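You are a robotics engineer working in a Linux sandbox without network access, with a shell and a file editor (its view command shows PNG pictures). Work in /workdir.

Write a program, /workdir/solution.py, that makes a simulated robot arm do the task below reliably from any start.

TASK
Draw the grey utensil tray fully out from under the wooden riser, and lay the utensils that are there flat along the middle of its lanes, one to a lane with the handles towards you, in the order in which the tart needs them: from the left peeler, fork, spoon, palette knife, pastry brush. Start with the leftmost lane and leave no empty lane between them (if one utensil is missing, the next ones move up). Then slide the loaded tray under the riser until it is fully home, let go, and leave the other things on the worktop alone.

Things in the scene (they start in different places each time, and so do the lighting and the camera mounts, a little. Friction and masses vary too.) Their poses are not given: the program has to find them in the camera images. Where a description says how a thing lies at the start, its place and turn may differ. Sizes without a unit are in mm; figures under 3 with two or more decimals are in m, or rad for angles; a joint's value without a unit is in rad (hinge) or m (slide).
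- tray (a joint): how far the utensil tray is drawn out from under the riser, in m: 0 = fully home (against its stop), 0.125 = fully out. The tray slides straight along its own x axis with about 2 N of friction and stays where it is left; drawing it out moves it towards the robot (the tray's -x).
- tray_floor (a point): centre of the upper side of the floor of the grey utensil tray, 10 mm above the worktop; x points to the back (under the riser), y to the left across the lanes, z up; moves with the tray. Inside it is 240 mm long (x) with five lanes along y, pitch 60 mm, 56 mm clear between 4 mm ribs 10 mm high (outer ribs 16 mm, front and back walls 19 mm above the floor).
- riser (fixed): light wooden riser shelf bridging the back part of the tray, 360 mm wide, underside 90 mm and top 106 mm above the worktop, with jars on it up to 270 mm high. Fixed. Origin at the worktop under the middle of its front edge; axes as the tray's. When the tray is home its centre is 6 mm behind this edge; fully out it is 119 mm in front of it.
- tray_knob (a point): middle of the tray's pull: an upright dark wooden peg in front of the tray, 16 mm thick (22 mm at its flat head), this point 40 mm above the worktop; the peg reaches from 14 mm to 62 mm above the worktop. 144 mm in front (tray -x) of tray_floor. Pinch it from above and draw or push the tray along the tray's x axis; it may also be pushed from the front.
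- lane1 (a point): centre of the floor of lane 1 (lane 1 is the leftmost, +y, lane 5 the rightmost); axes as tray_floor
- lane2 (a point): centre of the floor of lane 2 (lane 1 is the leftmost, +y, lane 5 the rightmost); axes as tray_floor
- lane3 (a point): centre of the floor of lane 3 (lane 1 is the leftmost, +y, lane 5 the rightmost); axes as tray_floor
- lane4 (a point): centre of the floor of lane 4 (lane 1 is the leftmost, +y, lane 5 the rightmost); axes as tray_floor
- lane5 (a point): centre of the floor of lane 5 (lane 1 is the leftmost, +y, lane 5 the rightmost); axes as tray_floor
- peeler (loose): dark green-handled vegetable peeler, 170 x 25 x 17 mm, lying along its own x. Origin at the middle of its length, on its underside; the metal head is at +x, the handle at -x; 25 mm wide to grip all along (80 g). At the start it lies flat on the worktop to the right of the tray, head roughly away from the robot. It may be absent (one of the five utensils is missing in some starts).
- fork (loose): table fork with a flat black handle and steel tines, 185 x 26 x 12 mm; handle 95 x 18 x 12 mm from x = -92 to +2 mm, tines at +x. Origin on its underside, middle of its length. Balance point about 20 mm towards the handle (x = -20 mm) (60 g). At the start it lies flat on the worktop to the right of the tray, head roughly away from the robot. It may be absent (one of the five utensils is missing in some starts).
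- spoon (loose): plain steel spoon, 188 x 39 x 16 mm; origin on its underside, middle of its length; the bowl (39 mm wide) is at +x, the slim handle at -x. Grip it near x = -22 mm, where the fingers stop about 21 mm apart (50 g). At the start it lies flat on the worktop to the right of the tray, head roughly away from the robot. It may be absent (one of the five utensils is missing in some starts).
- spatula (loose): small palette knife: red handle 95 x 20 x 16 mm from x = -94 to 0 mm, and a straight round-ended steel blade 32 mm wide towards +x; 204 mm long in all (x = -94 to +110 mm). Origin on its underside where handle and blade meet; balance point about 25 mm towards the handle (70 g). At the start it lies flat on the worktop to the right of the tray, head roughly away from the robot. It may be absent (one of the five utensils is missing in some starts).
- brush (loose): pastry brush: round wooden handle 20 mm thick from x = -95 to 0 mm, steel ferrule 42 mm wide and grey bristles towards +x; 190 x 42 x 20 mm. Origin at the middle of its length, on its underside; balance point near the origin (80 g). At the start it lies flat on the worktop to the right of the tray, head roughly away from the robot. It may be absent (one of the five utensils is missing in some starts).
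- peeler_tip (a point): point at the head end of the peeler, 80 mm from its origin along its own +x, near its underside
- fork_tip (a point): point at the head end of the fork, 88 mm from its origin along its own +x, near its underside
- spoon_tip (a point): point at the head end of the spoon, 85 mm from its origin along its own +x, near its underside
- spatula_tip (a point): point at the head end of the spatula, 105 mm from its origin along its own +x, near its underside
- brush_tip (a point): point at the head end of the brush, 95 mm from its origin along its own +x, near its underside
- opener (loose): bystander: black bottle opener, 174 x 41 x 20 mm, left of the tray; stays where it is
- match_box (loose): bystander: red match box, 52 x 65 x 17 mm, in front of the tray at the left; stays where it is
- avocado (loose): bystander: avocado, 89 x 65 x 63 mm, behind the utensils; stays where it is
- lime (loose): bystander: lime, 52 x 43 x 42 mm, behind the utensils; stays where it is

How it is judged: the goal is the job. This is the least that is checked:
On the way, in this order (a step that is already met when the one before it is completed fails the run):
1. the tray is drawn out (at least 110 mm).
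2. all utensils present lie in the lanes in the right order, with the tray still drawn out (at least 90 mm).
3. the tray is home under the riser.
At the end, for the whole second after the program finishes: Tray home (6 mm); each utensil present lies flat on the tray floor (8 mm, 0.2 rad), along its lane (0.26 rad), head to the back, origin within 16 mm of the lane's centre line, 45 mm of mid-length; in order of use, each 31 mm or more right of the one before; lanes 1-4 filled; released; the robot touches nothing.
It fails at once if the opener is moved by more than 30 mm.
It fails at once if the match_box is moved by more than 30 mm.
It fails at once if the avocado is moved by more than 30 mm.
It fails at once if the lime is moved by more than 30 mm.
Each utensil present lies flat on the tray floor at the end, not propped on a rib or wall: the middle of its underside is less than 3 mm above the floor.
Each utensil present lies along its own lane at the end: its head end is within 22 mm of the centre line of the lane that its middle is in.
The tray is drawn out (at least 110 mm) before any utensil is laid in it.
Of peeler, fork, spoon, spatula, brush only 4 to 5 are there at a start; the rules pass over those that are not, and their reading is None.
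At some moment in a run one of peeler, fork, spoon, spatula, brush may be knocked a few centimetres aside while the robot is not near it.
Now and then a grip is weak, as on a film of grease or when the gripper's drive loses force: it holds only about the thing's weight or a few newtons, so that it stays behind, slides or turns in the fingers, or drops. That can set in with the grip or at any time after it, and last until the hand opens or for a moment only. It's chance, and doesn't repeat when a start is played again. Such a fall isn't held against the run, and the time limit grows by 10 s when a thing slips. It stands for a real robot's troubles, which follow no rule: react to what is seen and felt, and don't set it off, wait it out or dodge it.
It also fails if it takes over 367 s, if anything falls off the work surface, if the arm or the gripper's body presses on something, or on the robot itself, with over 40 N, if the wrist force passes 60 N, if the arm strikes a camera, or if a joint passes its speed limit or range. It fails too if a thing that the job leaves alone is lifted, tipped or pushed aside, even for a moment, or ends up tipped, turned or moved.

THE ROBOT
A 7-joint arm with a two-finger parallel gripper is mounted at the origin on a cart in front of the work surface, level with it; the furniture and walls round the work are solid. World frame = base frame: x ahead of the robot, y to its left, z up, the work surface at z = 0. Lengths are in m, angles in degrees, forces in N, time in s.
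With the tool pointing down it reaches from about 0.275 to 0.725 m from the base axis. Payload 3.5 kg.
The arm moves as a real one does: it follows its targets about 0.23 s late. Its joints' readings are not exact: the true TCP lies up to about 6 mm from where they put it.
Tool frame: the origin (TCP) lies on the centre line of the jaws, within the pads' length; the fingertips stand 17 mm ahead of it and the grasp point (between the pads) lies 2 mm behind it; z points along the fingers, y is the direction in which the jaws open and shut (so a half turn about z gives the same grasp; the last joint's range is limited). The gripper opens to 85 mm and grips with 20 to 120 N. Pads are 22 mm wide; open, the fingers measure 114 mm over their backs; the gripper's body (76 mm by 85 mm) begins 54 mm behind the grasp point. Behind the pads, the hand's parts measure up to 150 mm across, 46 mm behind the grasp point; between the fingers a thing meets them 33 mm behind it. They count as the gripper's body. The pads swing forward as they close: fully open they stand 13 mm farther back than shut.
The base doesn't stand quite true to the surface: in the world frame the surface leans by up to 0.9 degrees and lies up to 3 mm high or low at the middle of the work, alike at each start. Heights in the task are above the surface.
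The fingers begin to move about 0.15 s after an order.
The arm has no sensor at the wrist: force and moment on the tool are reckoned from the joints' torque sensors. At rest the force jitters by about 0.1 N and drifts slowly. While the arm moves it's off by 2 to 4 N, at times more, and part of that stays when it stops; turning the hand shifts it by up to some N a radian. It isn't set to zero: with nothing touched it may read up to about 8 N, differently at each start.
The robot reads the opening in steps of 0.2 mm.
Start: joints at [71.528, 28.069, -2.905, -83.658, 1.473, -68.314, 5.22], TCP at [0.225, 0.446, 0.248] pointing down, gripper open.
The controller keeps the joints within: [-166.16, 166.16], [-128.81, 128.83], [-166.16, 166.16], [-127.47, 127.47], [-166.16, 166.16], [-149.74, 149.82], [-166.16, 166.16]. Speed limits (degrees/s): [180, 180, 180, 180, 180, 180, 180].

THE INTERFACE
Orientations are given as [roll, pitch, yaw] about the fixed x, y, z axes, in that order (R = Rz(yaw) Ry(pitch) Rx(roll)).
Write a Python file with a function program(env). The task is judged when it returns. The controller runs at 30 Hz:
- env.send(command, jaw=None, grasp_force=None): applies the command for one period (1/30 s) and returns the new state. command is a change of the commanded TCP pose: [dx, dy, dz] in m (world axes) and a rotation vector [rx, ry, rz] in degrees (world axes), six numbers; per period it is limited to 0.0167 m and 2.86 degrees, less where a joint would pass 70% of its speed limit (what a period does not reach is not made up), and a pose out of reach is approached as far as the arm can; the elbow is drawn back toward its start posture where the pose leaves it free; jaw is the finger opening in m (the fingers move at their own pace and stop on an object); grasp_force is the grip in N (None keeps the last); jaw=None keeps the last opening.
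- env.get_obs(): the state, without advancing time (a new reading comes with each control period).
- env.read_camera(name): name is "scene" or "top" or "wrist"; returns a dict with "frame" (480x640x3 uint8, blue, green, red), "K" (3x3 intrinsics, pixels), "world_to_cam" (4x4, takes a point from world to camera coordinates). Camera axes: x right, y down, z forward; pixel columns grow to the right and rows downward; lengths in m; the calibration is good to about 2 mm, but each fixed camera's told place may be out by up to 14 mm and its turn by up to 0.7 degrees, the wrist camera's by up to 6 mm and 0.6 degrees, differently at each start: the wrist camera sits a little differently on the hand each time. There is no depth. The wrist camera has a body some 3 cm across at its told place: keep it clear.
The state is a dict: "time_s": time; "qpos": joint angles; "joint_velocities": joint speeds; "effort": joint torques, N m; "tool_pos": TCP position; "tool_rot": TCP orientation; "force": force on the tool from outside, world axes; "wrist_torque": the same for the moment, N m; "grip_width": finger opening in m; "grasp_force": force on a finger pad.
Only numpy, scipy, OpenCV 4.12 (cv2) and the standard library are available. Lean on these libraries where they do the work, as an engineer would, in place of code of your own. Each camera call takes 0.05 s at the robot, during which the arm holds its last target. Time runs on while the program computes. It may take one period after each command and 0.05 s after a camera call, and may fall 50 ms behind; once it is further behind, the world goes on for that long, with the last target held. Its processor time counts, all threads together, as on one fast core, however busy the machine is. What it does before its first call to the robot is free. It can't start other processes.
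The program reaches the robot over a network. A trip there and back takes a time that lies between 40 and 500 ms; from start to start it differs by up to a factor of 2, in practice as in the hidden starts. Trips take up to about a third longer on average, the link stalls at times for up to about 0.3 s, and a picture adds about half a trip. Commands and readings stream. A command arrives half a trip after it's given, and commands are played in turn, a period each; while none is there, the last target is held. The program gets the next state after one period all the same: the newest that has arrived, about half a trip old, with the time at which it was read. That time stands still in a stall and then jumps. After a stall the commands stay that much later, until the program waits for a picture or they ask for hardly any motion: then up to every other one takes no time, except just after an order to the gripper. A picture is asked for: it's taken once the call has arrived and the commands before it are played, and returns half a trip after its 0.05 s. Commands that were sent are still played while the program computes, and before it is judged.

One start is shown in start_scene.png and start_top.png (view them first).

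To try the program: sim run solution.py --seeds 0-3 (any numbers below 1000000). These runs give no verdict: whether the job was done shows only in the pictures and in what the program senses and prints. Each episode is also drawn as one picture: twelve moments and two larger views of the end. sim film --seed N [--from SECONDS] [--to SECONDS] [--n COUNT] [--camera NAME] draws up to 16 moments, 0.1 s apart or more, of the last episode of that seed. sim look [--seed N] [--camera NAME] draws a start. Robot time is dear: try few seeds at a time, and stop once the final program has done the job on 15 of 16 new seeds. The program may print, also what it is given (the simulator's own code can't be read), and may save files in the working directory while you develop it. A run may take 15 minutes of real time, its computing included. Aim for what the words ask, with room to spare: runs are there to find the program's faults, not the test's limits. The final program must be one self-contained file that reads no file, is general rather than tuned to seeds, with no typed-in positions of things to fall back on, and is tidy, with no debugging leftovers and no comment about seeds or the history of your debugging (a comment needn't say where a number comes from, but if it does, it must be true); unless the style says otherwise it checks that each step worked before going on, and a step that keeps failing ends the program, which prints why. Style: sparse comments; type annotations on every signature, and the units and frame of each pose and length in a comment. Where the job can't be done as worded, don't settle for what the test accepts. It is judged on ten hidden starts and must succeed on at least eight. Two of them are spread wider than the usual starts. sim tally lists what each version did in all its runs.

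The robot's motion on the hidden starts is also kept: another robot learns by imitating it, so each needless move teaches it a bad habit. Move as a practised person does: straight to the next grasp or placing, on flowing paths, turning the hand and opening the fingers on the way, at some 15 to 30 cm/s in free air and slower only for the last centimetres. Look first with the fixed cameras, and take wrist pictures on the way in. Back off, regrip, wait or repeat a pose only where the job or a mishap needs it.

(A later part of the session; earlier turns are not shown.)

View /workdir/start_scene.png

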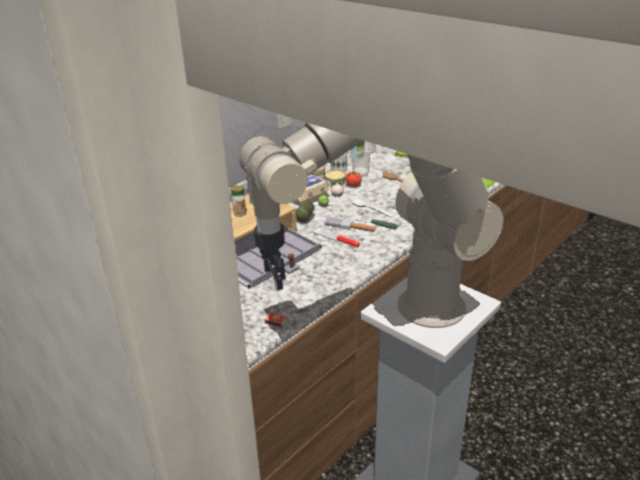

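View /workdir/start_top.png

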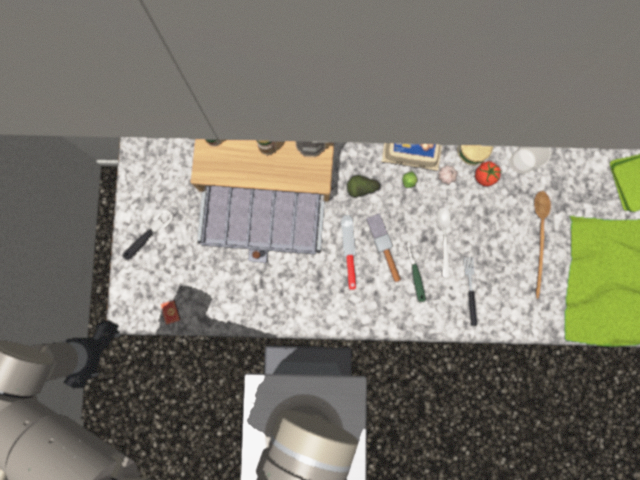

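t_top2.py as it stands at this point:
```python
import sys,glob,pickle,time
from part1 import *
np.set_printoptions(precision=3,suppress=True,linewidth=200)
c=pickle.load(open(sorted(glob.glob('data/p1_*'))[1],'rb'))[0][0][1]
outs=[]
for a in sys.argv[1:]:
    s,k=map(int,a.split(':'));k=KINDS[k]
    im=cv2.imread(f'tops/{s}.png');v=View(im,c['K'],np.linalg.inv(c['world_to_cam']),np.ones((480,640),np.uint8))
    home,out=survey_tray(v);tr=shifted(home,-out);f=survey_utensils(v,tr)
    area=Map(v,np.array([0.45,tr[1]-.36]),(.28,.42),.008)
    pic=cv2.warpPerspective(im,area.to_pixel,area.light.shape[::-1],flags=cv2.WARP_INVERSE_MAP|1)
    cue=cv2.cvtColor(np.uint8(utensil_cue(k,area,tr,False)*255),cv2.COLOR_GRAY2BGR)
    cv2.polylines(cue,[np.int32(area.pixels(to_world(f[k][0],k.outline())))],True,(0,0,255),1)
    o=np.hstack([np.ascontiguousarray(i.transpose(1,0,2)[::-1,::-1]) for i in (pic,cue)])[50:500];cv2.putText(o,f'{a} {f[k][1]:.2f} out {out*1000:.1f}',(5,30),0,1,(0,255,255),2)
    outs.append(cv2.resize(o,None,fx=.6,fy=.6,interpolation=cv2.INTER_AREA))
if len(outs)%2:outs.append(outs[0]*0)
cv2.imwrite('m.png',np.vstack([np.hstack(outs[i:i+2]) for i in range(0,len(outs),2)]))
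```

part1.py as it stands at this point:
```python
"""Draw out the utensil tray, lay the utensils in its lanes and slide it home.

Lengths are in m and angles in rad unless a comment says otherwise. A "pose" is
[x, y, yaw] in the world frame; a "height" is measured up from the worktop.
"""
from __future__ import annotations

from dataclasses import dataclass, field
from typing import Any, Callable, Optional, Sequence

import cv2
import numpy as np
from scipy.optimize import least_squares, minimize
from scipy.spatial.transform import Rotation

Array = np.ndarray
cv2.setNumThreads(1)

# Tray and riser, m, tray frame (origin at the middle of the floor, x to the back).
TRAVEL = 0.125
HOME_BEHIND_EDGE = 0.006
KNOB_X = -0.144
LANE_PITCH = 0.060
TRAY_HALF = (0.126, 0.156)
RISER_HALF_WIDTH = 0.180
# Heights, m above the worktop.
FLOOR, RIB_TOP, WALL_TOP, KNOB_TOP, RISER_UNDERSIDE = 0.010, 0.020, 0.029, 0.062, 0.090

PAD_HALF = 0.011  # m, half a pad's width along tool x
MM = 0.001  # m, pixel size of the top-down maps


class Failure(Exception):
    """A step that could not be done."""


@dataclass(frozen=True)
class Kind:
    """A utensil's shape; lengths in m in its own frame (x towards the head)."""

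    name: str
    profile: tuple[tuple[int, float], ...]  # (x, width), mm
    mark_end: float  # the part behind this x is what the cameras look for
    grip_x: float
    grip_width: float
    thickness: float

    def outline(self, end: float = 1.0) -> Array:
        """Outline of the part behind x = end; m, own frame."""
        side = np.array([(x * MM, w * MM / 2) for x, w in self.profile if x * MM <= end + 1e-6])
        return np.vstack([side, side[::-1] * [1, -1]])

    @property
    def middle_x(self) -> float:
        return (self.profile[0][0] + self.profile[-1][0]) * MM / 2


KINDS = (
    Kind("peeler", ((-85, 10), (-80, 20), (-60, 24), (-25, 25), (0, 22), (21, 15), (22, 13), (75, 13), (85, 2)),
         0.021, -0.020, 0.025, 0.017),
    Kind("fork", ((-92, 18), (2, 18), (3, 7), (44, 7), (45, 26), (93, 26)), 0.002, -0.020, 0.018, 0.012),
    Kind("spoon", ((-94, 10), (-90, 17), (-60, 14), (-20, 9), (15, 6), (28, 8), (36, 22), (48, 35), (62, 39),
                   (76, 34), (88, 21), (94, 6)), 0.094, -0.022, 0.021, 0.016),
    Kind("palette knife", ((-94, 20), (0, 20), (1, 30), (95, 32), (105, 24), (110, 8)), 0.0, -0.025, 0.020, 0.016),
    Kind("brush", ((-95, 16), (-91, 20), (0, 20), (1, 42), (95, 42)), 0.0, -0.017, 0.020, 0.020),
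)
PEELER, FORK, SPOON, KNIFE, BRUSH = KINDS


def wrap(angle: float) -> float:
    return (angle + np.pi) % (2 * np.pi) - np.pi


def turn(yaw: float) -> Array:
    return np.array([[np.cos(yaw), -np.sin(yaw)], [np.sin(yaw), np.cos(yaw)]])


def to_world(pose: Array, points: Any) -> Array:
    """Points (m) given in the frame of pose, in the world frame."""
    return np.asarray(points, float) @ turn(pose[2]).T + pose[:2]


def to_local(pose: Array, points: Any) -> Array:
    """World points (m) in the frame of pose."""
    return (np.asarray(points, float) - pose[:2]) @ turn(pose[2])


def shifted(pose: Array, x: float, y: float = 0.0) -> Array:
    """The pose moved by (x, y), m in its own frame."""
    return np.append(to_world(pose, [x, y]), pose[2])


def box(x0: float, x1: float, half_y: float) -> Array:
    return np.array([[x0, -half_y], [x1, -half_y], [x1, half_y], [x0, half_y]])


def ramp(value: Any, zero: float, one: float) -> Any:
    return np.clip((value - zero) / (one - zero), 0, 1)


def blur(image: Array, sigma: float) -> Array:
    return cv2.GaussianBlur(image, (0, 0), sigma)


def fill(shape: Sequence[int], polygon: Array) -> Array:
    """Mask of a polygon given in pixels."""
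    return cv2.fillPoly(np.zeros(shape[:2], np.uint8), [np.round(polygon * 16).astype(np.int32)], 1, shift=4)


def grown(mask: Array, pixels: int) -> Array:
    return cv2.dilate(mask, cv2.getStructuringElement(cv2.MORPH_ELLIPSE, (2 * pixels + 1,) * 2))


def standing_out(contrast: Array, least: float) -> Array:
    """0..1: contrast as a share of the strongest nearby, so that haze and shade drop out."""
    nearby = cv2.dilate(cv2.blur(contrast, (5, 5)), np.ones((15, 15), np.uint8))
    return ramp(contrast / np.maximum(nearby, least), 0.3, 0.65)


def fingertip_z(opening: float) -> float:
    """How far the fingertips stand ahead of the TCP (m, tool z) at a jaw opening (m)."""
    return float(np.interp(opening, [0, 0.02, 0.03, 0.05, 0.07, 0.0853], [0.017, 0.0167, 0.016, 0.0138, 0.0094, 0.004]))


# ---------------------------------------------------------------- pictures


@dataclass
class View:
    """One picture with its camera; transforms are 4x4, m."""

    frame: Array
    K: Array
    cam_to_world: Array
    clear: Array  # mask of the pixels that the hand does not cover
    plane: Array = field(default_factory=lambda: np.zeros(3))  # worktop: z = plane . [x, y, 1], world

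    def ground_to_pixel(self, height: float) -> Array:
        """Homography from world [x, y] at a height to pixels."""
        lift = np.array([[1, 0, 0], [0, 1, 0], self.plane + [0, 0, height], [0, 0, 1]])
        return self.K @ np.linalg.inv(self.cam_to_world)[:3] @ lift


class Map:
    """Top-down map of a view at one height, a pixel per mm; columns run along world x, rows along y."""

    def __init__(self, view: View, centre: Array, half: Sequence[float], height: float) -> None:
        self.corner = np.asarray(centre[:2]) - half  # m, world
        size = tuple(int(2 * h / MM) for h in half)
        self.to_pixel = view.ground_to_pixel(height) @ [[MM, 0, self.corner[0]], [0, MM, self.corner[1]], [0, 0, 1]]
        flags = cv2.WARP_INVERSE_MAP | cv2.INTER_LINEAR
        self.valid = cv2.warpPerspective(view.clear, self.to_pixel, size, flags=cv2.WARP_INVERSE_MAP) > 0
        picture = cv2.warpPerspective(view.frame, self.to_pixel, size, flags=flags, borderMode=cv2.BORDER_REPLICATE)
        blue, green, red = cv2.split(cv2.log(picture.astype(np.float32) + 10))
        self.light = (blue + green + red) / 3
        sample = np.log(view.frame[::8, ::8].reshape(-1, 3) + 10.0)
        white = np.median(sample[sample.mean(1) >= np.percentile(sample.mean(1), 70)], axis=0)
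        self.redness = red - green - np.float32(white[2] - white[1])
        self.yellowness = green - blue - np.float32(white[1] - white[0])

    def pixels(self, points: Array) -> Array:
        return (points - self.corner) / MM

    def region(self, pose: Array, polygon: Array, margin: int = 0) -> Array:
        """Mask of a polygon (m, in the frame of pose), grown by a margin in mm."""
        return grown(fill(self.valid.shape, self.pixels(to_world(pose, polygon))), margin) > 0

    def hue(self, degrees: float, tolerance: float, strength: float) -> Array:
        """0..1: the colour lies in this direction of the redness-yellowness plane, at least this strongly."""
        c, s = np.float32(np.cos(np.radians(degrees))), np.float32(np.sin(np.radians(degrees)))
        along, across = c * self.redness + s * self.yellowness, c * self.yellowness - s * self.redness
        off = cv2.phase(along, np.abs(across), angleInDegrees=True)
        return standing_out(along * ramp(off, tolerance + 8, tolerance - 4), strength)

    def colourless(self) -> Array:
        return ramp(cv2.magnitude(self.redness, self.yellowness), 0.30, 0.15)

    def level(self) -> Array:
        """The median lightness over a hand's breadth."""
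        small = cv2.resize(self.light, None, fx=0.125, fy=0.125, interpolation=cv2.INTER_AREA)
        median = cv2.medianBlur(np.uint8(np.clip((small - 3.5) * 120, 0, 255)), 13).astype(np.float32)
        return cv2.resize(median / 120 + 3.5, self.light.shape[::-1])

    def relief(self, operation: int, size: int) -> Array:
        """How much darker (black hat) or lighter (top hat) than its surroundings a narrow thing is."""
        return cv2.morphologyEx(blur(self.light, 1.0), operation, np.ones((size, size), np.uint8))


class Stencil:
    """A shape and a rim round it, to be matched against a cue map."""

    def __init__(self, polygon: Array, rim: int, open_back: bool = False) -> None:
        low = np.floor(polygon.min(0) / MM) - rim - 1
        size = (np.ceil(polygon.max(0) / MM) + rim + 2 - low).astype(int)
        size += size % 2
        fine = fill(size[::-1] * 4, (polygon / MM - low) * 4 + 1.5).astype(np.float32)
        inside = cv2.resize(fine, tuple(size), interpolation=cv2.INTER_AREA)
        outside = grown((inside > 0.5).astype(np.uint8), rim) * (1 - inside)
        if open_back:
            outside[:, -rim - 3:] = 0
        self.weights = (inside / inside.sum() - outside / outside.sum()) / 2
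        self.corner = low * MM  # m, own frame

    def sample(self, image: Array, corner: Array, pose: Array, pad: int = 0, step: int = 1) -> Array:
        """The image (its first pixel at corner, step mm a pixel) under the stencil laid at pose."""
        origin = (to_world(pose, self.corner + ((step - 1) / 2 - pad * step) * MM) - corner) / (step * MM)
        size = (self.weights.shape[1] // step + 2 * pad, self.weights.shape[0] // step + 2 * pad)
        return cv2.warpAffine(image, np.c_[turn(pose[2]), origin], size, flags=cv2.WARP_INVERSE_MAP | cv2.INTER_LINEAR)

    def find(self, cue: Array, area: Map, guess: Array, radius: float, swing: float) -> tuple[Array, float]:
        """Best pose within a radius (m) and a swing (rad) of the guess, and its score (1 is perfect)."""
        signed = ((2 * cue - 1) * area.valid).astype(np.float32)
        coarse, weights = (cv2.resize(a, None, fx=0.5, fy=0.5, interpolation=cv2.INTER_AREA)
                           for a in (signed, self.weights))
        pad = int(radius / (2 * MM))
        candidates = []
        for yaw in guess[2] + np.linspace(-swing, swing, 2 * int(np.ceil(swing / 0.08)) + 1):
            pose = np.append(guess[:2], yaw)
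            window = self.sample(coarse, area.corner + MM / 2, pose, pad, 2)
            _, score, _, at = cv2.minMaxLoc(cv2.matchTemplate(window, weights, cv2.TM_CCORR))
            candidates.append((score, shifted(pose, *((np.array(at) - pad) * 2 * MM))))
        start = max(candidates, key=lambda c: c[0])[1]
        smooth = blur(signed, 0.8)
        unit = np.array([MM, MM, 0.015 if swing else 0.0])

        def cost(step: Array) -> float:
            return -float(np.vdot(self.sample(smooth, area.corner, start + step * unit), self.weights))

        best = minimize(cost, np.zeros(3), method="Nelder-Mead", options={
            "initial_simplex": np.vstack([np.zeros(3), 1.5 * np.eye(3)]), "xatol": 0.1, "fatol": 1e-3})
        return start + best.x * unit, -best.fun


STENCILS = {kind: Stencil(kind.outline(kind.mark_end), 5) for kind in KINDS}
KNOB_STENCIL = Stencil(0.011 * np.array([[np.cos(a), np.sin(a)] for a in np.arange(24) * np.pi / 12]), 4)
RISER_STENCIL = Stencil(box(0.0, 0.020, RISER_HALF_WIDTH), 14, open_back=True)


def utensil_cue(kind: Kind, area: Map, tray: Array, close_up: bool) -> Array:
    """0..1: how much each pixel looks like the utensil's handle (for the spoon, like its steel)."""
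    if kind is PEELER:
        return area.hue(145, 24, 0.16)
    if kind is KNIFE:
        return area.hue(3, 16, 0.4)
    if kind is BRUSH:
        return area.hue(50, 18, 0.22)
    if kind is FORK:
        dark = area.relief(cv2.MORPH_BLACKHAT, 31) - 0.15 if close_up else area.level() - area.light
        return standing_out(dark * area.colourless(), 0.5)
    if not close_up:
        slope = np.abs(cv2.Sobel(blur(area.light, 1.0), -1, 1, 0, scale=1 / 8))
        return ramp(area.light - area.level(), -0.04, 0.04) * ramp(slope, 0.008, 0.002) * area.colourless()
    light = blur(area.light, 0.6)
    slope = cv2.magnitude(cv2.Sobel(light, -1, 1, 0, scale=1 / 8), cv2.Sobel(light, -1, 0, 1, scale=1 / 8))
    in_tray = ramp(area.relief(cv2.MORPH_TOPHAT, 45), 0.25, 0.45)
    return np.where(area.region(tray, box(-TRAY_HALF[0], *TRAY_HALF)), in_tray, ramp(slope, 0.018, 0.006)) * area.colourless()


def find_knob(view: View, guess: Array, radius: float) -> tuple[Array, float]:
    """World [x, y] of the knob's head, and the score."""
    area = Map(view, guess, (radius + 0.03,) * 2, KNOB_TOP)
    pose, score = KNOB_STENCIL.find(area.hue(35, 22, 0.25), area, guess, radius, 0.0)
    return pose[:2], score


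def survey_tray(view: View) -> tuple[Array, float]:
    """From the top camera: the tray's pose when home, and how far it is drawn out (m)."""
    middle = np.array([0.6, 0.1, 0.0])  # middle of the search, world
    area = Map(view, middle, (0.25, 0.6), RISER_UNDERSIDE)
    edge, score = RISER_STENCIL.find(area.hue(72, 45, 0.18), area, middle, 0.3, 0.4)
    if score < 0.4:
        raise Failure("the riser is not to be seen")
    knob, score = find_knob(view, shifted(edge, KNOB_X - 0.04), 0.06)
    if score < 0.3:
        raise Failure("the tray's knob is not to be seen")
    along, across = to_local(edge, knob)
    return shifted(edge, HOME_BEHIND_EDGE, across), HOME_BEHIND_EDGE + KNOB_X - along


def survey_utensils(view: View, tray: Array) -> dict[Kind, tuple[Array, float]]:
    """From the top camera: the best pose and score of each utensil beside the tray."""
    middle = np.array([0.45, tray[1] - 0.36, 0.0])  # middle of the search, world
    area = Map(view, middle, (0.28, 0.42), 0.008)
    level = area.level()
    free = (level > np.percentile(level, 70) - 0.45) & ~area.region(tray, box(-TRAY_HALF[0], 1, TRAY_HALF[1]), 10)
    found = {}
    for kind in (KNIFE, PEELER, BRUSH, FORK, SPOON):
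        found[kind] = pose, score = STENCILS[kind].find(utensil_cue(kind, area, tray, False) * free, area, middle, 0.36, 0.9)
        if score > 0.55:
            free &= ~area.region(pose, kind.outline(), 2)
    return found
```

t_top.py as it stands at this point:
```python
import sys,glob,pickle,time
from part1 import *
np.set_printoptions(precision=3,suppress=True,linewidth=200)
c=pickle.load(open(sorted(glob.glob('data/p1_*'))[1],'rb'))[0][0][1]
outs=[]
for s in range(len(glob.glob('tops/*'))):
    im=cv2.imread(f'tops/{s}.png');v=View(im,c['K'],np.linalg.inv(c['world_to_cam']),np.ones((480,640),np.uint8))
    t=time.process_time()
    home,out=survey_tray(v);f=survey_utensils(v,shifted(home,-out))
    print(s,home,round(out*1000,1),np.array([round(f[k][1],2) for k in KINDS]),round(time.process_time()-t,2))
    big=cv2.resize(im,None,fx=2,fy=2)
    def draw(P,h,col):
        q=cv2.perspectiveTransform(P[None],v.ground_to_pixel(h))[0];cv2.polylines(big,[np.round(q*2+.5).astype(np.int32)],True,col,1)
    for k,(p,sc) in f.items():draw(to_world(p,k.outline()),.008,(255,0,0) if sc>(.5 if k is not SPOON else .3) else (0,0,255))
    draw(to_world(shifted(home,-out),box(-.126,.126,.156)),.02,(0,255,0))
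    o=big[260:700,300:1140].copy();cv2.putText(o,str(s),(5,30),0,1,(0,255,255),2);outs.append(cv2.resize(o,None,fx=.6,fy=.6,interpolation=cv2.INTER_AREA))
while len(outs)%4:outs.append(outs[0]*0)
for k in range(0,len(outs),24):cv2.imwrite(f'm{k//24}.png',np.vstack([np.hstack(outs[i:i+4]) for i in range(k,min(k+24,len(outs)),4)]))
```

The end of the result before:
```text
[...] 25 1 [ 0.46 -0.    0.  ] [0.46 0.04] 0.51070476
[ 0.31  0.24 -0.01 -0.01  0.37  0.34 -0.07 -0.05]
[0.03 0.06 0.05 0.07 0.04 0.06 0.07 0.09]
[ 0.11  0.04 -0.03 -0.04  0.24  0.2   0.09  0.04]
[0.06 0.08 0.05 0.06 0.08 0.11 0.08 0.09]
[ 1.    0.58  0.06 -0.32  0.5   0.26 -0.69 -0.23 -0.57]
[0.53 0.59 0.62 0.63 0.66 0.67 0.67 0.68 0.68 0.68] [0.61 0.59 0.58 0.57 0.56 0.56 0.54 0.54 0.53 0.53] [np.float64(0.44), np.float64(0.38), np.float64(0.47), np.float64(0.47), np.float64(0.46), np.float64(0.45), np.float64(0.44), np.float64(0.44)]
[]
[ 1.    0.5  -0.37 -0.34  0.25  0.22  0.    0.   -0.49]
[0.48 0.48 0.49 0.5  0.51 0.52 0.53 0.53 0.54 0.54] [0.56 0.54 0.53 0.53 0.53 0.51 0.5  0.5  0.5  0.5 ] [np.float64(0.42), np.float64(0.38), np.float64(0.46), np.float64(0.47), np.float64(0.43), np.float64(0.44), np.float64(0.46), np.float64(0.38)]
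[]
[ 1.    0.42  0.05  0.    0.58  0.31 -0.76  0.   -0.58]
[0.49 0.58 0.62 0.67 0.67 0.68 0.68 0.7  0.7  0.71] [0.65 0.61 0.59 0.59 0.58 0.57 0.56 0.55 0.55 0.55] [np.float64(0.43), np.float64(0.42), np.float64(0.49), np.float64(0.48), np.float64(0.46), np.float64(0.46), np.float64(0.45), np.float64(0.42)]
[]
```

```bash
cd /workdir; python3 - <<'E'
s=open('part1.py').read()
a=s.index('def fingertip_z');b=s.index('# ---------------------------------------------------------------- pictures')
s=s[:a]+'''def fingertip_z(opening: float) -> float:
    """How far the fingertips stand ahead of the TCP (m, tool z) at a jaw opening (m); they swing on a link."""
    return float(np.sqrt(0.05715**2 - (opening / 2 - 0.006) ** 2)) - 0.0398


'''+s[b:]
a=s.index('class Stencil');b=s.index('def find_knob')
s=s[:a]+'''class Stencil:
    """Weights on shapes and on the rims round them, to be matched against a map of cues."""

    def __init__(self, parts: Sequence[tuple[Array, Any, Any]], rim: int, gap: int = 0) -> None:
        """Each part is a polygon (m, own frame), its weight per cue and its rim's; rim and gap in mm."""
        points = np.vstack([part[0] for part in parts]) / MM
        low = np.floor(points.min(0)) - rim - 1
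        size = (np.ceil(points.max(0)) + rim + 2 - low).astype(int)
        size += size % 2
        self.corner = low * MM  # m, own frame
        self.weights = np.float32(0)
        for polygon, on_shape, on_rim in parts:
            fine = fill(size[::-1] * 4, (polygon / MM - low) * 4 + 1.5)
            for mask, weight in ((fine, on_shape), (grown(fine, 4 * rim) - grown(fine, 4 * gap), on_rim)):
                share = cv2.resize(mask.astype(np.float32), tuple(size), interpolation=cv2.INTER_AREA)
                self.weights = self.weights + np.multiply.outer(share / share.sum(), np.float32(weight))

    def sample(self, image: Array, corner: Array, pose: Array, pad: int = 0, step: int = 1) -> Array:
        """The image (first pixel at corner, m, world; step mm a pixel) under the stencil laid at pose."""
        origin = (to_world(pose, self.corner + ((step - 1) / 2 - pad * step) * MM) - corner) / (step * MM)
        size = (self.weights.shape[1] // step + 2 * pad, self.weights.shape[0] // step + 2 * pad)
        return cv2.warpAffine(image, np.c_[turn(pose[2]), origin], size, flags=WARP)

    def find(self, cue: Array | Callable[[float], Array], area: Map, guess: Array, radius: float,
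             swing: float) -> tuple[Array, float]:
        """Best pose within a radius (m) and a swing (rad) of the guess, and its score.

        The cue is an image from 0 to 1, or a function that gives the signed cues for a yaw.
        """
        fixed = None if callable(cue) else ((2 * cue - 1) * area.valid).astype(np.float32)
        coarse, weights, pad = None if fixed is None else halved(fixed), halved(self.weights), int(radius / (2 * MM))
        candidates = []
        for yaw in guess[2] + np.linspace(-swing, swing, 2 * int(np.ceil(swing / 0.07)) + 1):
            pose = np.append(guess[:2], yaw)
            window = self.sample(halved(cue(yaw)) if fixed is None else coarse, area.corner + MM / 2, pose, pad, 2)
            _, score, _, at = cv2.minMaxLoc(cv2.matchTemplate(window, weights, cv2.TM_CCORR))
            candidates.append((score, shifted(pose, *((np.array(at) - pad) * 2 * MM))))
        start = max(candidates, key=lambda c: c[0])[1]
        fine = blur(cue(start[2]) if fixed is None else fixed, 0.8)
        unit = np.array([MM, MM, 0.015 if swing else 0.0])

        def cost(step: Array) -> float:
            return -float(np.vdot(self.sample(fine, area.corner, start + step * unit), self.weights))

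        best = minimize(cost, np.zeros(3), method="Nelder-Mead", options={
            "initial_simplex": np.vstack([np.zeros(3), 1.5 * np.eye(3)]), "xatol": 0.1, "fatol": 1e-3})
        return start + best.x * unit, float(-best.fun)


STENCILS = {kind: Stencil([(kind.outline(end=kind.mark_end), 0.5, -0.5)], 5) for kind in KINDS}
# The cues are evenness along the spoon and lightness.
FAR_SPOON_STENCIL = Stencil([(SPOON.outline(end=0.028), (1.0, 0.5), (0.06, -0.69)),
                             (SPOON.outline(start=0.028) * [1, 0.85], (0.58, 0.26), (-0.32, -0.23))], 7, 2)
KNOB_STENCIL = Stencil([(0.011 * np.array([turn(a)[0] for a in np.arange(24) * np.pi / 12]), 0.5, -0.5)], 4)
RISER_STENCIL = Stencil([(box(0.0, 0.020, RISER_HALF_WIDTH), 0.5, 0.0),
                         (box(-0.014, 0.0, RISER_HALF_WIDTH - 0.03), -0.4, 0.0),
                         *((box(0.0, 0.020, 0.007) + [0, side * (RISER_HALF_WIDTH + 0.007)], -0.05, 0.0)
                           for side in (-1, 1))], 1)


def utensil_cue(kind: Kind, area: Map, tray: Array, close_up: bool) -> Array:
    """0..1: how much each pixel looks like the utensil's handle (for the spoon, like its steel)."""
    if kind is PEELER:
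        return area.hue(145, 24, 0.16)
    if kind is KNIFE:
        return area.hue(3, 16, 0.4)
    if kind is BRUSH:
        return area.hue(50, 18, 0.22)
    if kind is FORK:
        dark = area.relief(cv2.MORPH_BLACKHAT, 31) - 0.15 if close_up else area.level() - area.light
        return standing_out(dark * area.colourless(), 0.5)
    even = ramp(cv2.magnitude(*area.slopes(0.6)), 0.018, 0.006)
    light = ramp(area.relief(cv2.MORPH_TOPHAT, 45), 0.25, 0.45)
    return np.where(area.region(tray, box(-TRAY_HALF[0], *TRAY_HALF)), light, even) * area.colourless()


def far_spoon_cues(area: Map) -> Callable[[float], Array]:
    """From afar the spoon is only a light streak that is even along its length, unlike the speckle."""
    usable = area.valid & (area.colourless() > 0.5)
    along_x, along_y = area.slopes(1.0)
    light = blur(area.light, 1.0) - area.level()
    light = ramp(light / np.median(np.abs(light[usable])), -1.5, 1.0) - 0.55
    usual = np.median(np.abs(along_x[usable]))

    def cues(yaw: float) -> Array:
        slope = np.abs(cv2.addWeighted(along_x, np.cos(yaw) / usual, along_y, np.sin(yaw) / usual, 0))
        return cv2.merge([(ramp(slope, 2, 0) - 0.5) * usable, light * usable])

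    return cues


'''+s[b:]
a=s.index('def survey_utensils')
s=s[:a]+'''def survey_utensils(view: View, tray: Array) -> dict[Kind, tuple[Array, float]]:
    """From the top camera: the best pose and score of each utensil beside the tray (its pose given)."""
    middle = np.array([0.45, tray[1] - 0.36, 0.0])  # middle of the search, m, world
    area = Map(view, middle, (0.28, 0.42), 0.008)
    level = area.level()
    area.valid &= level > np.percentile(level, 70) - 0.6
    area.valid &= ~area.region(tray, box(-TRAY_HALF[0], 1, TRAY_HALF[1]), 5)
    area.valid &= ~area.region(tray, box(-0.02, 1, RISER_HALF_WIDTH), 5)
    found = {}
    for kind in (KNIFE, PEELER, BRUSH, FORK, SPOON):
        if kind is SPOON:
            found[kind] = FAR_SPOON_STENCIL.find(far_spoon_cues(area), area, middle, 0.36, 0.8)
        else:
            found[kind] = STENCILS[kind].find(utensil_cue(kind, area, tray, False), area, middle, 0.36, 0.8)
        if found[kind][1] > SEEN:
            area.valid &= ~area.region(found[kind][0], kind.outline(), 2)
    return found
'''
s=s.replace('''    def outline(self, end: float = 1.0) -> Array:
        """Outline of the part behind x = end; m, own frame."""
        side = np.array([(x * MM, w * MM / 2) for x, w in self.profile if x * MM <= end + 1e-6])''','''    def outline(self, start: float = -1.0, end: float = 1.0) -> Array:
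        """Outline of the part from x = start to x = end; m, own frame."""
        side = np.array([(x * MM, w * MM / 2) for x, w in self.profile if start - 1e-6 <= x * MM <= end + 1e-6])''')
s=s.replace('''MM = 0.001  # m, pixel size of the top-down maps
''','''MM = 0.001  # m, also the pixel size of the top-down maps
WARP = cv2.WARP_INVERSE_MAP | cv2.INTER_LINEAR
SEEN = 0.5  # least match score of a thing in full view
''')
s=s.replace('''        flags = cv2.WARP_INVERSE_MAP | cv2.INTER_LINEAR
''','').replace('flags=flags','flags=WARP')
s=s.replace('''def fill(''','''def halved(image: Array) -> Array:
    return cv2.resize(image, None, fx=0.5, fy=0.5, interpolation=cv2.INTER_AREA)


def fill(''')
s=s.replace('''    def level(self''','''    def slopes(self, sigma: float) -> tuple[Array, Array]:
        """Change of the lightness per mm along world x and y."""
        light = blur(self.light, sigma)
        return cv2.Sobel(light, -1, 1, 0, scale=1 / 8), cv2.Sobel(light, -1, 0, 1, scale=1 / 8)

    def level(self''')
open('part1.py','w').write(s)
E
sed -i 's/sc>(.5 if k is not SPOON else .3)/sc>.5/' t_top.py; python3 t_top.py
```

```text
0 [ 0.651  0.169 -0.123] 25.7 [0.74 0.79 0.67 0.78 0.71] 2.24
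1 [0.673 0.257 0.126] 12.6 [0.73 0.39 0.76 0.8  0.66] 2.45
2 [ 0.638  0.15  -0.071] 16.2 [0.71 0.78 0.74 0.78 0.71] 2.0
3 [0.591 0.233 0.033] 0.8 [0.68 0.78 0.88 0.79 0.65] 2.18
4 [ 0.675  0.195 -0.074] 20.0 [0.74 0.79 0.83 0.77 0.7 ] 2.14
5 [ 0.646  0.206 -0.036] 0.1 [0.68 0.77 0.85 0.78 0.66] 2.2
6 [ 0.606  0.165 -0.052] 28.7 [0.69 0.82 0.77 0.29 0.65] 2.23
7 [ 0.714  0.127 -0.055] 11.8 [0.74 0.33 0.78 0.82 0.7 ] 2.19
8 [0.632 0.126 0.092] 25.4 [0.68 0.76 0.9  0.78 0.61] 2.21
9 [0.675 0.188 0.055] 20.6 [0.69 0.78 0.86 0.76 0.67] 2.08
10 [ 0.654  0.155 -0.062] 14.3 [0.73 0.8  0.45 0.77 0.66] 2.02
11 [ 0.598  0.169 -0.122] 5.4 [0.75 0.76 0.77 0.79 0.73] 2.01
12 [0.71  0.093 0.026] 27.1 [0.69 0.8  0.95 0.76 0.64] 2.04
13 [ 0.646  0.136 -0.037] 2.8 [0.77 0.75 0.79 0.23 0.7 ] 2.15
14 [0.648 0.19  0.112] 22.4 [0.76 0.83 0.8  0.81 0.68] 2.27
15 [ 0.628  0.203 -0.099] 19.1 [0.75 0.79 0.5  0.82 0.65] 2.02
16 [ 0.689  0.131 -0.035] 17.0 [0.74 0.8  0.84 0.78 0.71] 2.08
17 [ 0.667  0.205 -0.014] 9.1 [0.76 0.82 0.77 0.81 0.68] 1.99
18 [ 0.578  0.202 -0.09 ] 26.9 [0.68 0.78 0.47 0.72 0.66] 2.19
19 [ 0.619  0.182 -0.086] 7.2 [0.72 0.8  0.81 0.29 0.71] 2.15
20 [0.646 0.242 0.022] 13.8 [0.74 0.55 0.76 0.79 0.33] 2.18
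21 [ 0.683  0.171 -0.126] 18.1 [0.72 0.79 0.91 0.32 0.71] 2.22
22 [0.581 0.141 0.022] 10.3 [0.69 0.77 0.76 0.77 0.33] 2.28
23 [ 0.67   0.218 -0.112] 17.1 [0.75 0.64 0.86 0.79 0.33] 2.07
24 [0.616 0.236 0.   ] 17.0 [0.73 0.79 0.75 0.8  0.71] 2.21
25 [ 0.629  0.214 -0.054] -0.4 [0.72 0.8  0.65 0.81 0.65] 2.17
26 [0.681 0.207 0.054] 23.6 [0.68 0.8  0.85 0.8  0.69] 2.19
27 [ 0.696  0.215 -0.067] 27.0 [0.7  0.79 0.82 0.31 0.71] 2.08
28 [ 0.64   0.233 -0.091] 2.5 [0.76 0.82 0.87 0.79 0.73] 2.24
29 [ 0.635  0.167 -0.058] 3.5 [0.7  0.32 0.88 0.78 0.73] 2.13
30 [0.715 0.114 0.   ] 23.0 [0.74 0.68 0.72 0.27 0.7 ] 2.29
31 [ 0.666  0.22  -0.015] 19.5 [0.71 0.82 0.88 0.79 0.63] 2.09
32 [ 0.612  0.21  -0.046] 17.2 [0.73 0.75 0.79 0.79 0.69] 2.31
33 [ 0.653  0.162 -0.064] 21.4 [0.33 0.77 0.92 0.79 0.72] 2.25
34 [0.62  0.205 0.065] 14.7 [0.33 0.82 0.8  0.81 0.62] 2.15
35 [0.589 0.185 0.099] 3.1 [0.72 0.78 0.72 0.3  0.63] 2.16
36 [ 0.647  0.185 -0.016] 19.9 [0.71 0.83 0.87 0.29 0.61] 1.66
37 [0.684 0.115 0.028] 9.1 [0.69 0.31 0.74 0.8  0.68] 1.83
38 [0.612 0.109 0.031] 29.3 [0.72 0.8  0.85 0.8  0.4 ] 2.22
39 [ 0.662  0.252 -0.03 ] 17.7 [0.34 0.81 0.85 0.78 0.7 ] 2.17
40 [ 0.681  0.114 -0.127] 21.2 [0.72 0.42 0.83 0.83 0.61] 2.23
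41 [0.609 0.127 0.072] 25.6 [0.71 0.81 0.75 0.82 0.43] 2.25
42 [0.616 0.214 0.018] 2.0 [0.33 0.79 0.81 0.83 0.61] 2.24
43 [0.643 0.179 0.101] 16.8 [0.72 0.8  0.77 0.79 0.33] 2.08
44 [0.631 0.205 0.128] 4.9 [0.78 0.36 0.92 0.77 0.73] 2.01
45 [0.655 0.204 0.086] 16.2 [0.72 0.78 0.39 0.8  0.72] 2.25
46 [0.61  0.223 0.044] 29.5 [0.74 0.81 0.76 0.79 0.5 ] 2.17
47 [ 0.697  0.2   -0.06 ] 30.5 [0.7  0.79 0.8  0.81 0.67] 2.14
48 [0.613 0.132 0.068] 18.0 [0.73 0.76 0.48 0.79 0.64] 2.15
49 [ 0.606  0.195 -0.13 ] 26.7 [0.75 0.82 0.81 0.78 0.7 ] 2.12
50 [0.628 0.193 0.096] 6.6 [0.73 0.75 0.97 0.78 0.68] 1.91
51 [ 0.694  0.162 -0.029] 11.9 [0.68 0.76 0.47 0.79 0.59] 2.03
52 [ 0.588  0.215 -0.11 ] 15.9 [0.72 0.74 0.82 0.79 0.73] 2.16
53 [0.652 0.141 0.092] 3.8 [0.73 0.81 0.88 0.81 0.72] 1.99
54 [0.637 0.121 0.013] 1.9 [0.75 0.82 0.78 0.8  0.64] 1.77
55 [ 0.661  0.144 -0.049] 17.0 [0.71 0.81 0.74 0.77 0.43] 2.15
56 [0.647 0.253 0.077] 15.1 [0.73 0.76 0.42 0.77 0.7 ] 2.19
57 [ 0.629  0.154 -0.038] 11.8 [0.33 0.8  0.77 0.78 0.66] 2.23
58 [ 0.681  0.182 -0.081] 26.0 [0.71 0.8  0.8  0.8  0.55] 2.2
59 [ 0.65   0.245 -0.015] 5.8 [0.7  0.76 0.8  0.77 0.67] 2.22
60 [0.606 0.14  0.11 ] 27.1 [0.77 0.37 0.98 0.83 0.73] 2.08
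61 [0.668 0.164 0.068] 14.5 [0.68 0.8  0.85 0.79 0.63] 1.99
62 [ 0.63   0.248 -0.049] 22.1 [0.7  0.73 0.69 0.77 0.69] 2.09
63 [ 0.588  0.2   -0.   ] 5.0 [0.74 0.81 0.91 0.8  0.64] 1.93
64 [ 0.58   0.221 -0.046] 25.2 [0.69 0.83 0.79 0.79 0.62] 1.74
65 [ 0.6    0.133 -0.06 ] 27.8 [0.77 0.8  0.87 0.78 0.72] 1.83
66 [0.667 0.212 0.033] 12.8 [0.67 0.82 0.8  0.75 0.58] 2.2
67 [ 0.641  0.2   -0.056] 15.2 [0.74 0.77 0.85 0.79 0.71] 1.72
68 [0.638 0.261 0.005] 28.0 [0.33 0.78 0.65 0.78 0.68] 1.79
69 [0.601 0.214 0.066] 13.0 [0.73 0.82 0.76 0.3  0.71] 1.76
70 [0.67  0.181 0.087] 23.6 [0.67 0.77 0.71 0.79 0.66] 2.16
71 [0.692 0.166 0.018] 6.1 [0.69 0.81 0.83 0.8  0.53] 2.09
72 [ 0.61   0.197 -0.101] 21.4 [0.75 0.81 0.76 0.3  0.65] 2.11
73 [0.576 0.271 0.107] 6.5 [0.68 0.77 0.87 0.76 0.7 ] 1.82
74 [0.681 0.203 0.044] 21.2 [0.77 0.77 0.83 0.8  0.69] 2.07
75 [0.606 0.206 0.035] 26.9 [0.33 0.78 0.83 0.76 0.65] 1.89
76 [0.619 0.197 0.051] 3.8 [0.71 0.75 0.77 0.75 0.69] 1.74
77 [ 0.71   0.182 -0.043] 9.6 [0.7  0.73 0.91 0.77 0.33] 1.68
78 [0.652 0.222 0.07 ] 11.9 [0.68 0.81 0.84 0.8  0.66] 1.65
79 [0.617 0.248 0.08 ] 26.5 [0.77 0.78 0.7  0.31 0.62] 1.69
80 [0.637 0.244 0.024] 19.8 [0.32 0.78 0.68 0.78 0.65] 2.05
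81 [0.674 0.186 0.038] 11.3 [0.7  0.8  0.77 0.78 0.64] 1.69
82 [0.623 0.222 0.104] 11.8 [0.66 0.76 0.78 0.76 0.65] 1.68
83 [ 0.646  0.121 -0.043] 11.9 [0.73 0.81 0.78 0.8  0.57] 1.97
84 [0.641 0.168 0.069] 9.6 [0.74 0.8  0.92 0.81 0.32] 2.15
85 [ 0.669  0.148 -0.009] 27.0 [0.75 0.81 0.75 0.81 0.68] 2.16
86 [ 0.62   0.144 -0.143] 2.7 [0.33 0.75 0.82 0.81 0.62] 2.1
87 [ 0.609  0.177 -0.009] 12.0 [0.72 0.78 0.7  0.3  0.66] 2.04
88 [0.673 0.204 0.025] 21.1 [0.77 0.78 0.78 0.29 0.7 ] 1.69
89 [ 0.64   0.164 -0.12 ] 16.2 [0.71 0.79 0.85 0.79 0.71] 2.18
90 [ 0.638  0.151 -0.041] 22.8 [0.73 0.82 0.82 0.8  0.42] 2.11
91 [ 0.717  0.153 -0.071] 28.3 [0.7  0.79 0.44 0.77 0.68] 2.12
92 [ 0.659  0.176 -0.009] 0.0 [0.71 0.78 0.8  0.8  0.57] 1.96
93 [ 0.67   0.196 -0.006] 18.0 [0.7  0.83 0.78 0.78 0.6 ] 1.78
94 [ 0.632  0.182 -0.117] 8.8 [0.72 0.72 0.84 0.77 0.69] 2.1
95 [ 0.701  0.125 -0.045] 15.0 [0.69 0.83 0.78 0.29 0.67] 1.65
96 [ 0.606  0.238 -0.026] 13.0 [0.66 0.79 0.77 0.77 0.59] 1.73
97 [0.6   0.248 0.111] 6.1 [0.76 0.77 0.89 0.83 0.33] 1.96
98 [ 0.645  0.194 -0.024] 0.8 [0.69 0.78 0.72 0.78 0.5 ] 1.82
99 [0.676 0.238 0.094] 17.0 [0.34 0.74 0.86 0.76 0.64] 1.52
```

```bash
cd /workdir; python3 t_top2.py 41:4 46:4 71:4 58:4 98:4 55:4 90:4 20:1; python3 - <<'E'
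from part1 import *
import pickle,glob
c=pickle.load(open(sorted(glob.glob('data/p1_*'))[1],'rb'))[0][0][1]
o=[]
for s in (8,24,22,0):
    im=cv2.imread(f'tops/{s}.png');v=View(im,c['K'],np.linalg.inv(c['world_to_cam']),np.ones((480,640),np.uint8))
    home,out=survey_tray(v);a=Map(v,home,(.05,.02),.09)
    print(s,np.c_[np.arange(-50,50),a.redness.mean(0),a.yellowness.mean(0),a.light.mean(0),a.hue(72,45,.18).mean(0)][26:62:2].round(2).T)
E
```

View /workdir/m.png

```text
8 [[-2.40e+01 -2.20e+01 -2.00e+01 -1.80e+01 -1.60e+01 -1.40e+01 -1.20e+01
  -1.00e+01 -8.00e+00 -6.00e+00 -4.00e+00 -2.00e+00  0.00e+00  2.00e+00
   4.00e+00  6.00e+00  8.00e+00  1.00e+01]
 [-2.00e-02 -2.00e-02 -2.00e-02 -2.00e-02 -3.00e-02 -3.00e-02 -2.00e-02
  -0.00e+00  4.00e-02  1.10e-01  1.50e-01  1.30e-01  9.00e-02  4.00e-02
   1.00e-02 -1.00e-02 -2.00e-02 -2.00e-02]
 [-9.00e-02 -1.00e-01 -1.00e-01 -1.00e-01 -9.00e-02 -9.00e-02 -9.00e-02
  -8.00e-02 -3.00e-02  7.00e-02  1.80e-01  2.40e-01  2.60e-01  2.50e-01
   2.30e-01  2.20e-01  2.10e-01  2.00e-01]
 [ 5.26e+00  5.22e+00  5.10e+00  4.94e+00  4.75e+00  4.63e+00  4.60e+00
   4.60e+00  4.62e+00  4.73e+00  4.93e+00  5.11e+00  5.26e+00  5.34e+00
   5.38e+00  5.40e+00  5.41e+00  5.41e+00]
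 [ 0.00e+00  0.00e+00  0.00e+00  0.00e+00  0.00e+00  0.00e+00  0.00e+00
   0.00e+00  0.00e+00  3.70e-01  9.30e-01  1.00e+00  1.00e+00  1.00e+00
   1.00e+00  1.00e+00  1.00e+00  1.00e+00]]
24 [[-2.40e+01 -2.20e+01 -2.00e+01 -1.80e+01 -1.60e+01 -1.40e+01 -1.20e+01
  -1.00e+01 -8.00e+00 -6.00e+00 -4.00e+00 -2.00e+00  0.00e+00  2.00e+00
   4.00e+00  6.00e+00  8.00e+00  1.00e+01]
 [-2.00e-02 -2.00e-02 -1.00e-02 -2.00e-02 -2.00e-02 -2.00e-02 -1.00e-02
  -1.00e-02  1.00e-02  7.00e-02  9.00e-02  8.00e-02  5.00e-02  1.00e-02
   0.00e+00 -0.00e+00 -0.00e+00 -1.00e-02]
 [-6.00e-02 -6.00e-02 -5.00e-02 -5.00e-02 -5.00e-02 -6.00e-02 -6.00e-02
  -5.00e-02 -3.00e-02  8.00e-02  2.10e-01  2.70e-01  2.90e-01  2.70e-01
   2.50e-01  2.40e-01  2.40e-01  2.40e-01]
 [ 4.82e+00  4.77e+00  4.72e+00  4.68e+00  4.66e+00  4.63e+00  4.60e+00
   4.56e+00  4.53e+00  4.62e+00  4.84e+00  5.07e+00  5.25e+00  5.35e+00
   5.38e+00  5.39e+00  5.39e+00  5.39e+00]
 [ 0.00e+00  0.00e+00  0.00e+00  0.00e+00  0.00e+00  0.00e+00  0.00e+00
   0.00e+00  0.00e+00  1.00e-01  1.00e+00  1.00e+00  1.00e+00  1.00e+00
   1.00e+00  1.00e+00  1.00e+00  1.00e+00]]
22 [[-2.40e+01 -2.20e+01 -2.00e+01 -1.80e+01 -1.60e+01 -1.40e+01 -1.20e+01
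  -1.00e+01 -8.00e+00 -6.00e+00 -4.00e+00 -2.00e+00  0.00e+00  2.00e+00
   4.00e+00  6.00e+00  8.00e+00  1.00e+01]
 [-2.00e-02 -2.00e-02 -2.00e-02 -2.00e-02 -2.00e-02 -2.00e-02 -2.00e-02
  -1.00e-02  1.00e-02  1.00e-01  1.30e-01  1.10e-01  7.00e-02  3.00e-02
   1.00e-02  0.00e+00  0.00e+00  1.00e-02]
 [-9.00e-02 -9.00e-02 -9.00e-02 -9.00e-02 -9.00e-02 -9.00e-02 -9.00e-02
  -9.00e-02 -6.00e-02  7.00e-02  1.80e-01  2.40e-01  2.50e-01  2.40e-01
   2.20e-01  2.10e-01  2.10e-01  2.10e-01]
 [ 5.04e+00  5.03e+00  5.03e+00  5.03e+00  5.02e+00  5.00e+00  4.91e+00
   4.77e+00  4.58e+00  4.66e+00  4.89e+00  5.13e+00  5.30e+00  5.37e+00
   5.40e+00  5.41e+00  5.41e+00  5.41e+00]
 [ 0.00e+00  0.00e+00  0.00e+00  0.00e+00  0.00e+00  0.00e+00  0.00e+00
   0.00e+00  0.00e+00  2.20e-01  1.00e+00  1.00e+00  1.00e+00  1.00e+00
   1.00e+00  1.00e+00  1.00e+00  1.00e+00]]
0 [[-2.40e+01 -2.20e+01 -2.00e+01 -1.80e+01 -1.60e+01 -1.40e+01 -1.20e+01
  -1.00e+01 -8.00e+00 -6.00e+00 -4.00e+00 -2.00e+00  0.00e+00  2.00e+00
   4.00e+00  6.00e+00  8.00e+00  1.00e+01]
 [-4.00e-02 -4.00e-02 -4.00e-02 -4.00e-02 -4.00e-02 -5.00e-02 -5.00e-02
  -2.00e-02  3.00e-02  1.00e-01  1.50e-01  1.80e-01  1.80e-01  1.70e-01
   1.50e-01  1.40e-01  1.40e-01  1.40e-01]
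 [-6.00e-02 -6.00e-02 -6.00e-02 -6.00e-02 -6.00e-02 -5.00e-02 -5.00e-02
  -3.00e-02  1.00e-02  8.00e-02  1.70e-01  2.10e-01  2.30e-01  2.40e-01
   2.40e-01  2.40e-01  2.40e-01  2.40e-01]
 [ 5.02e+00  4.96e+00  4.86e+00  4.71e+00  4.59e+00  4.51e+00  4.47e+00
   4.48e+00  4.54e+00  4.66e+00  4.83e+00  5.02e+00  5.16e+00  5.24e+00
   5.28e+00  5.29e+00  5.28e+00  5.28e+00]
 [ 0.00e+00  0.00e+00  0.00e+00  0.00e+00  0.00e+00  0.00e+00  0.00e+00
   0.00e+00  6.00e-02  3.80e-01  8.40e-01  1.00e+00  1.00e+00  1.00e+00
   1.00e+00  1.00e+00  1.00e+00  1.00e+00]]
```

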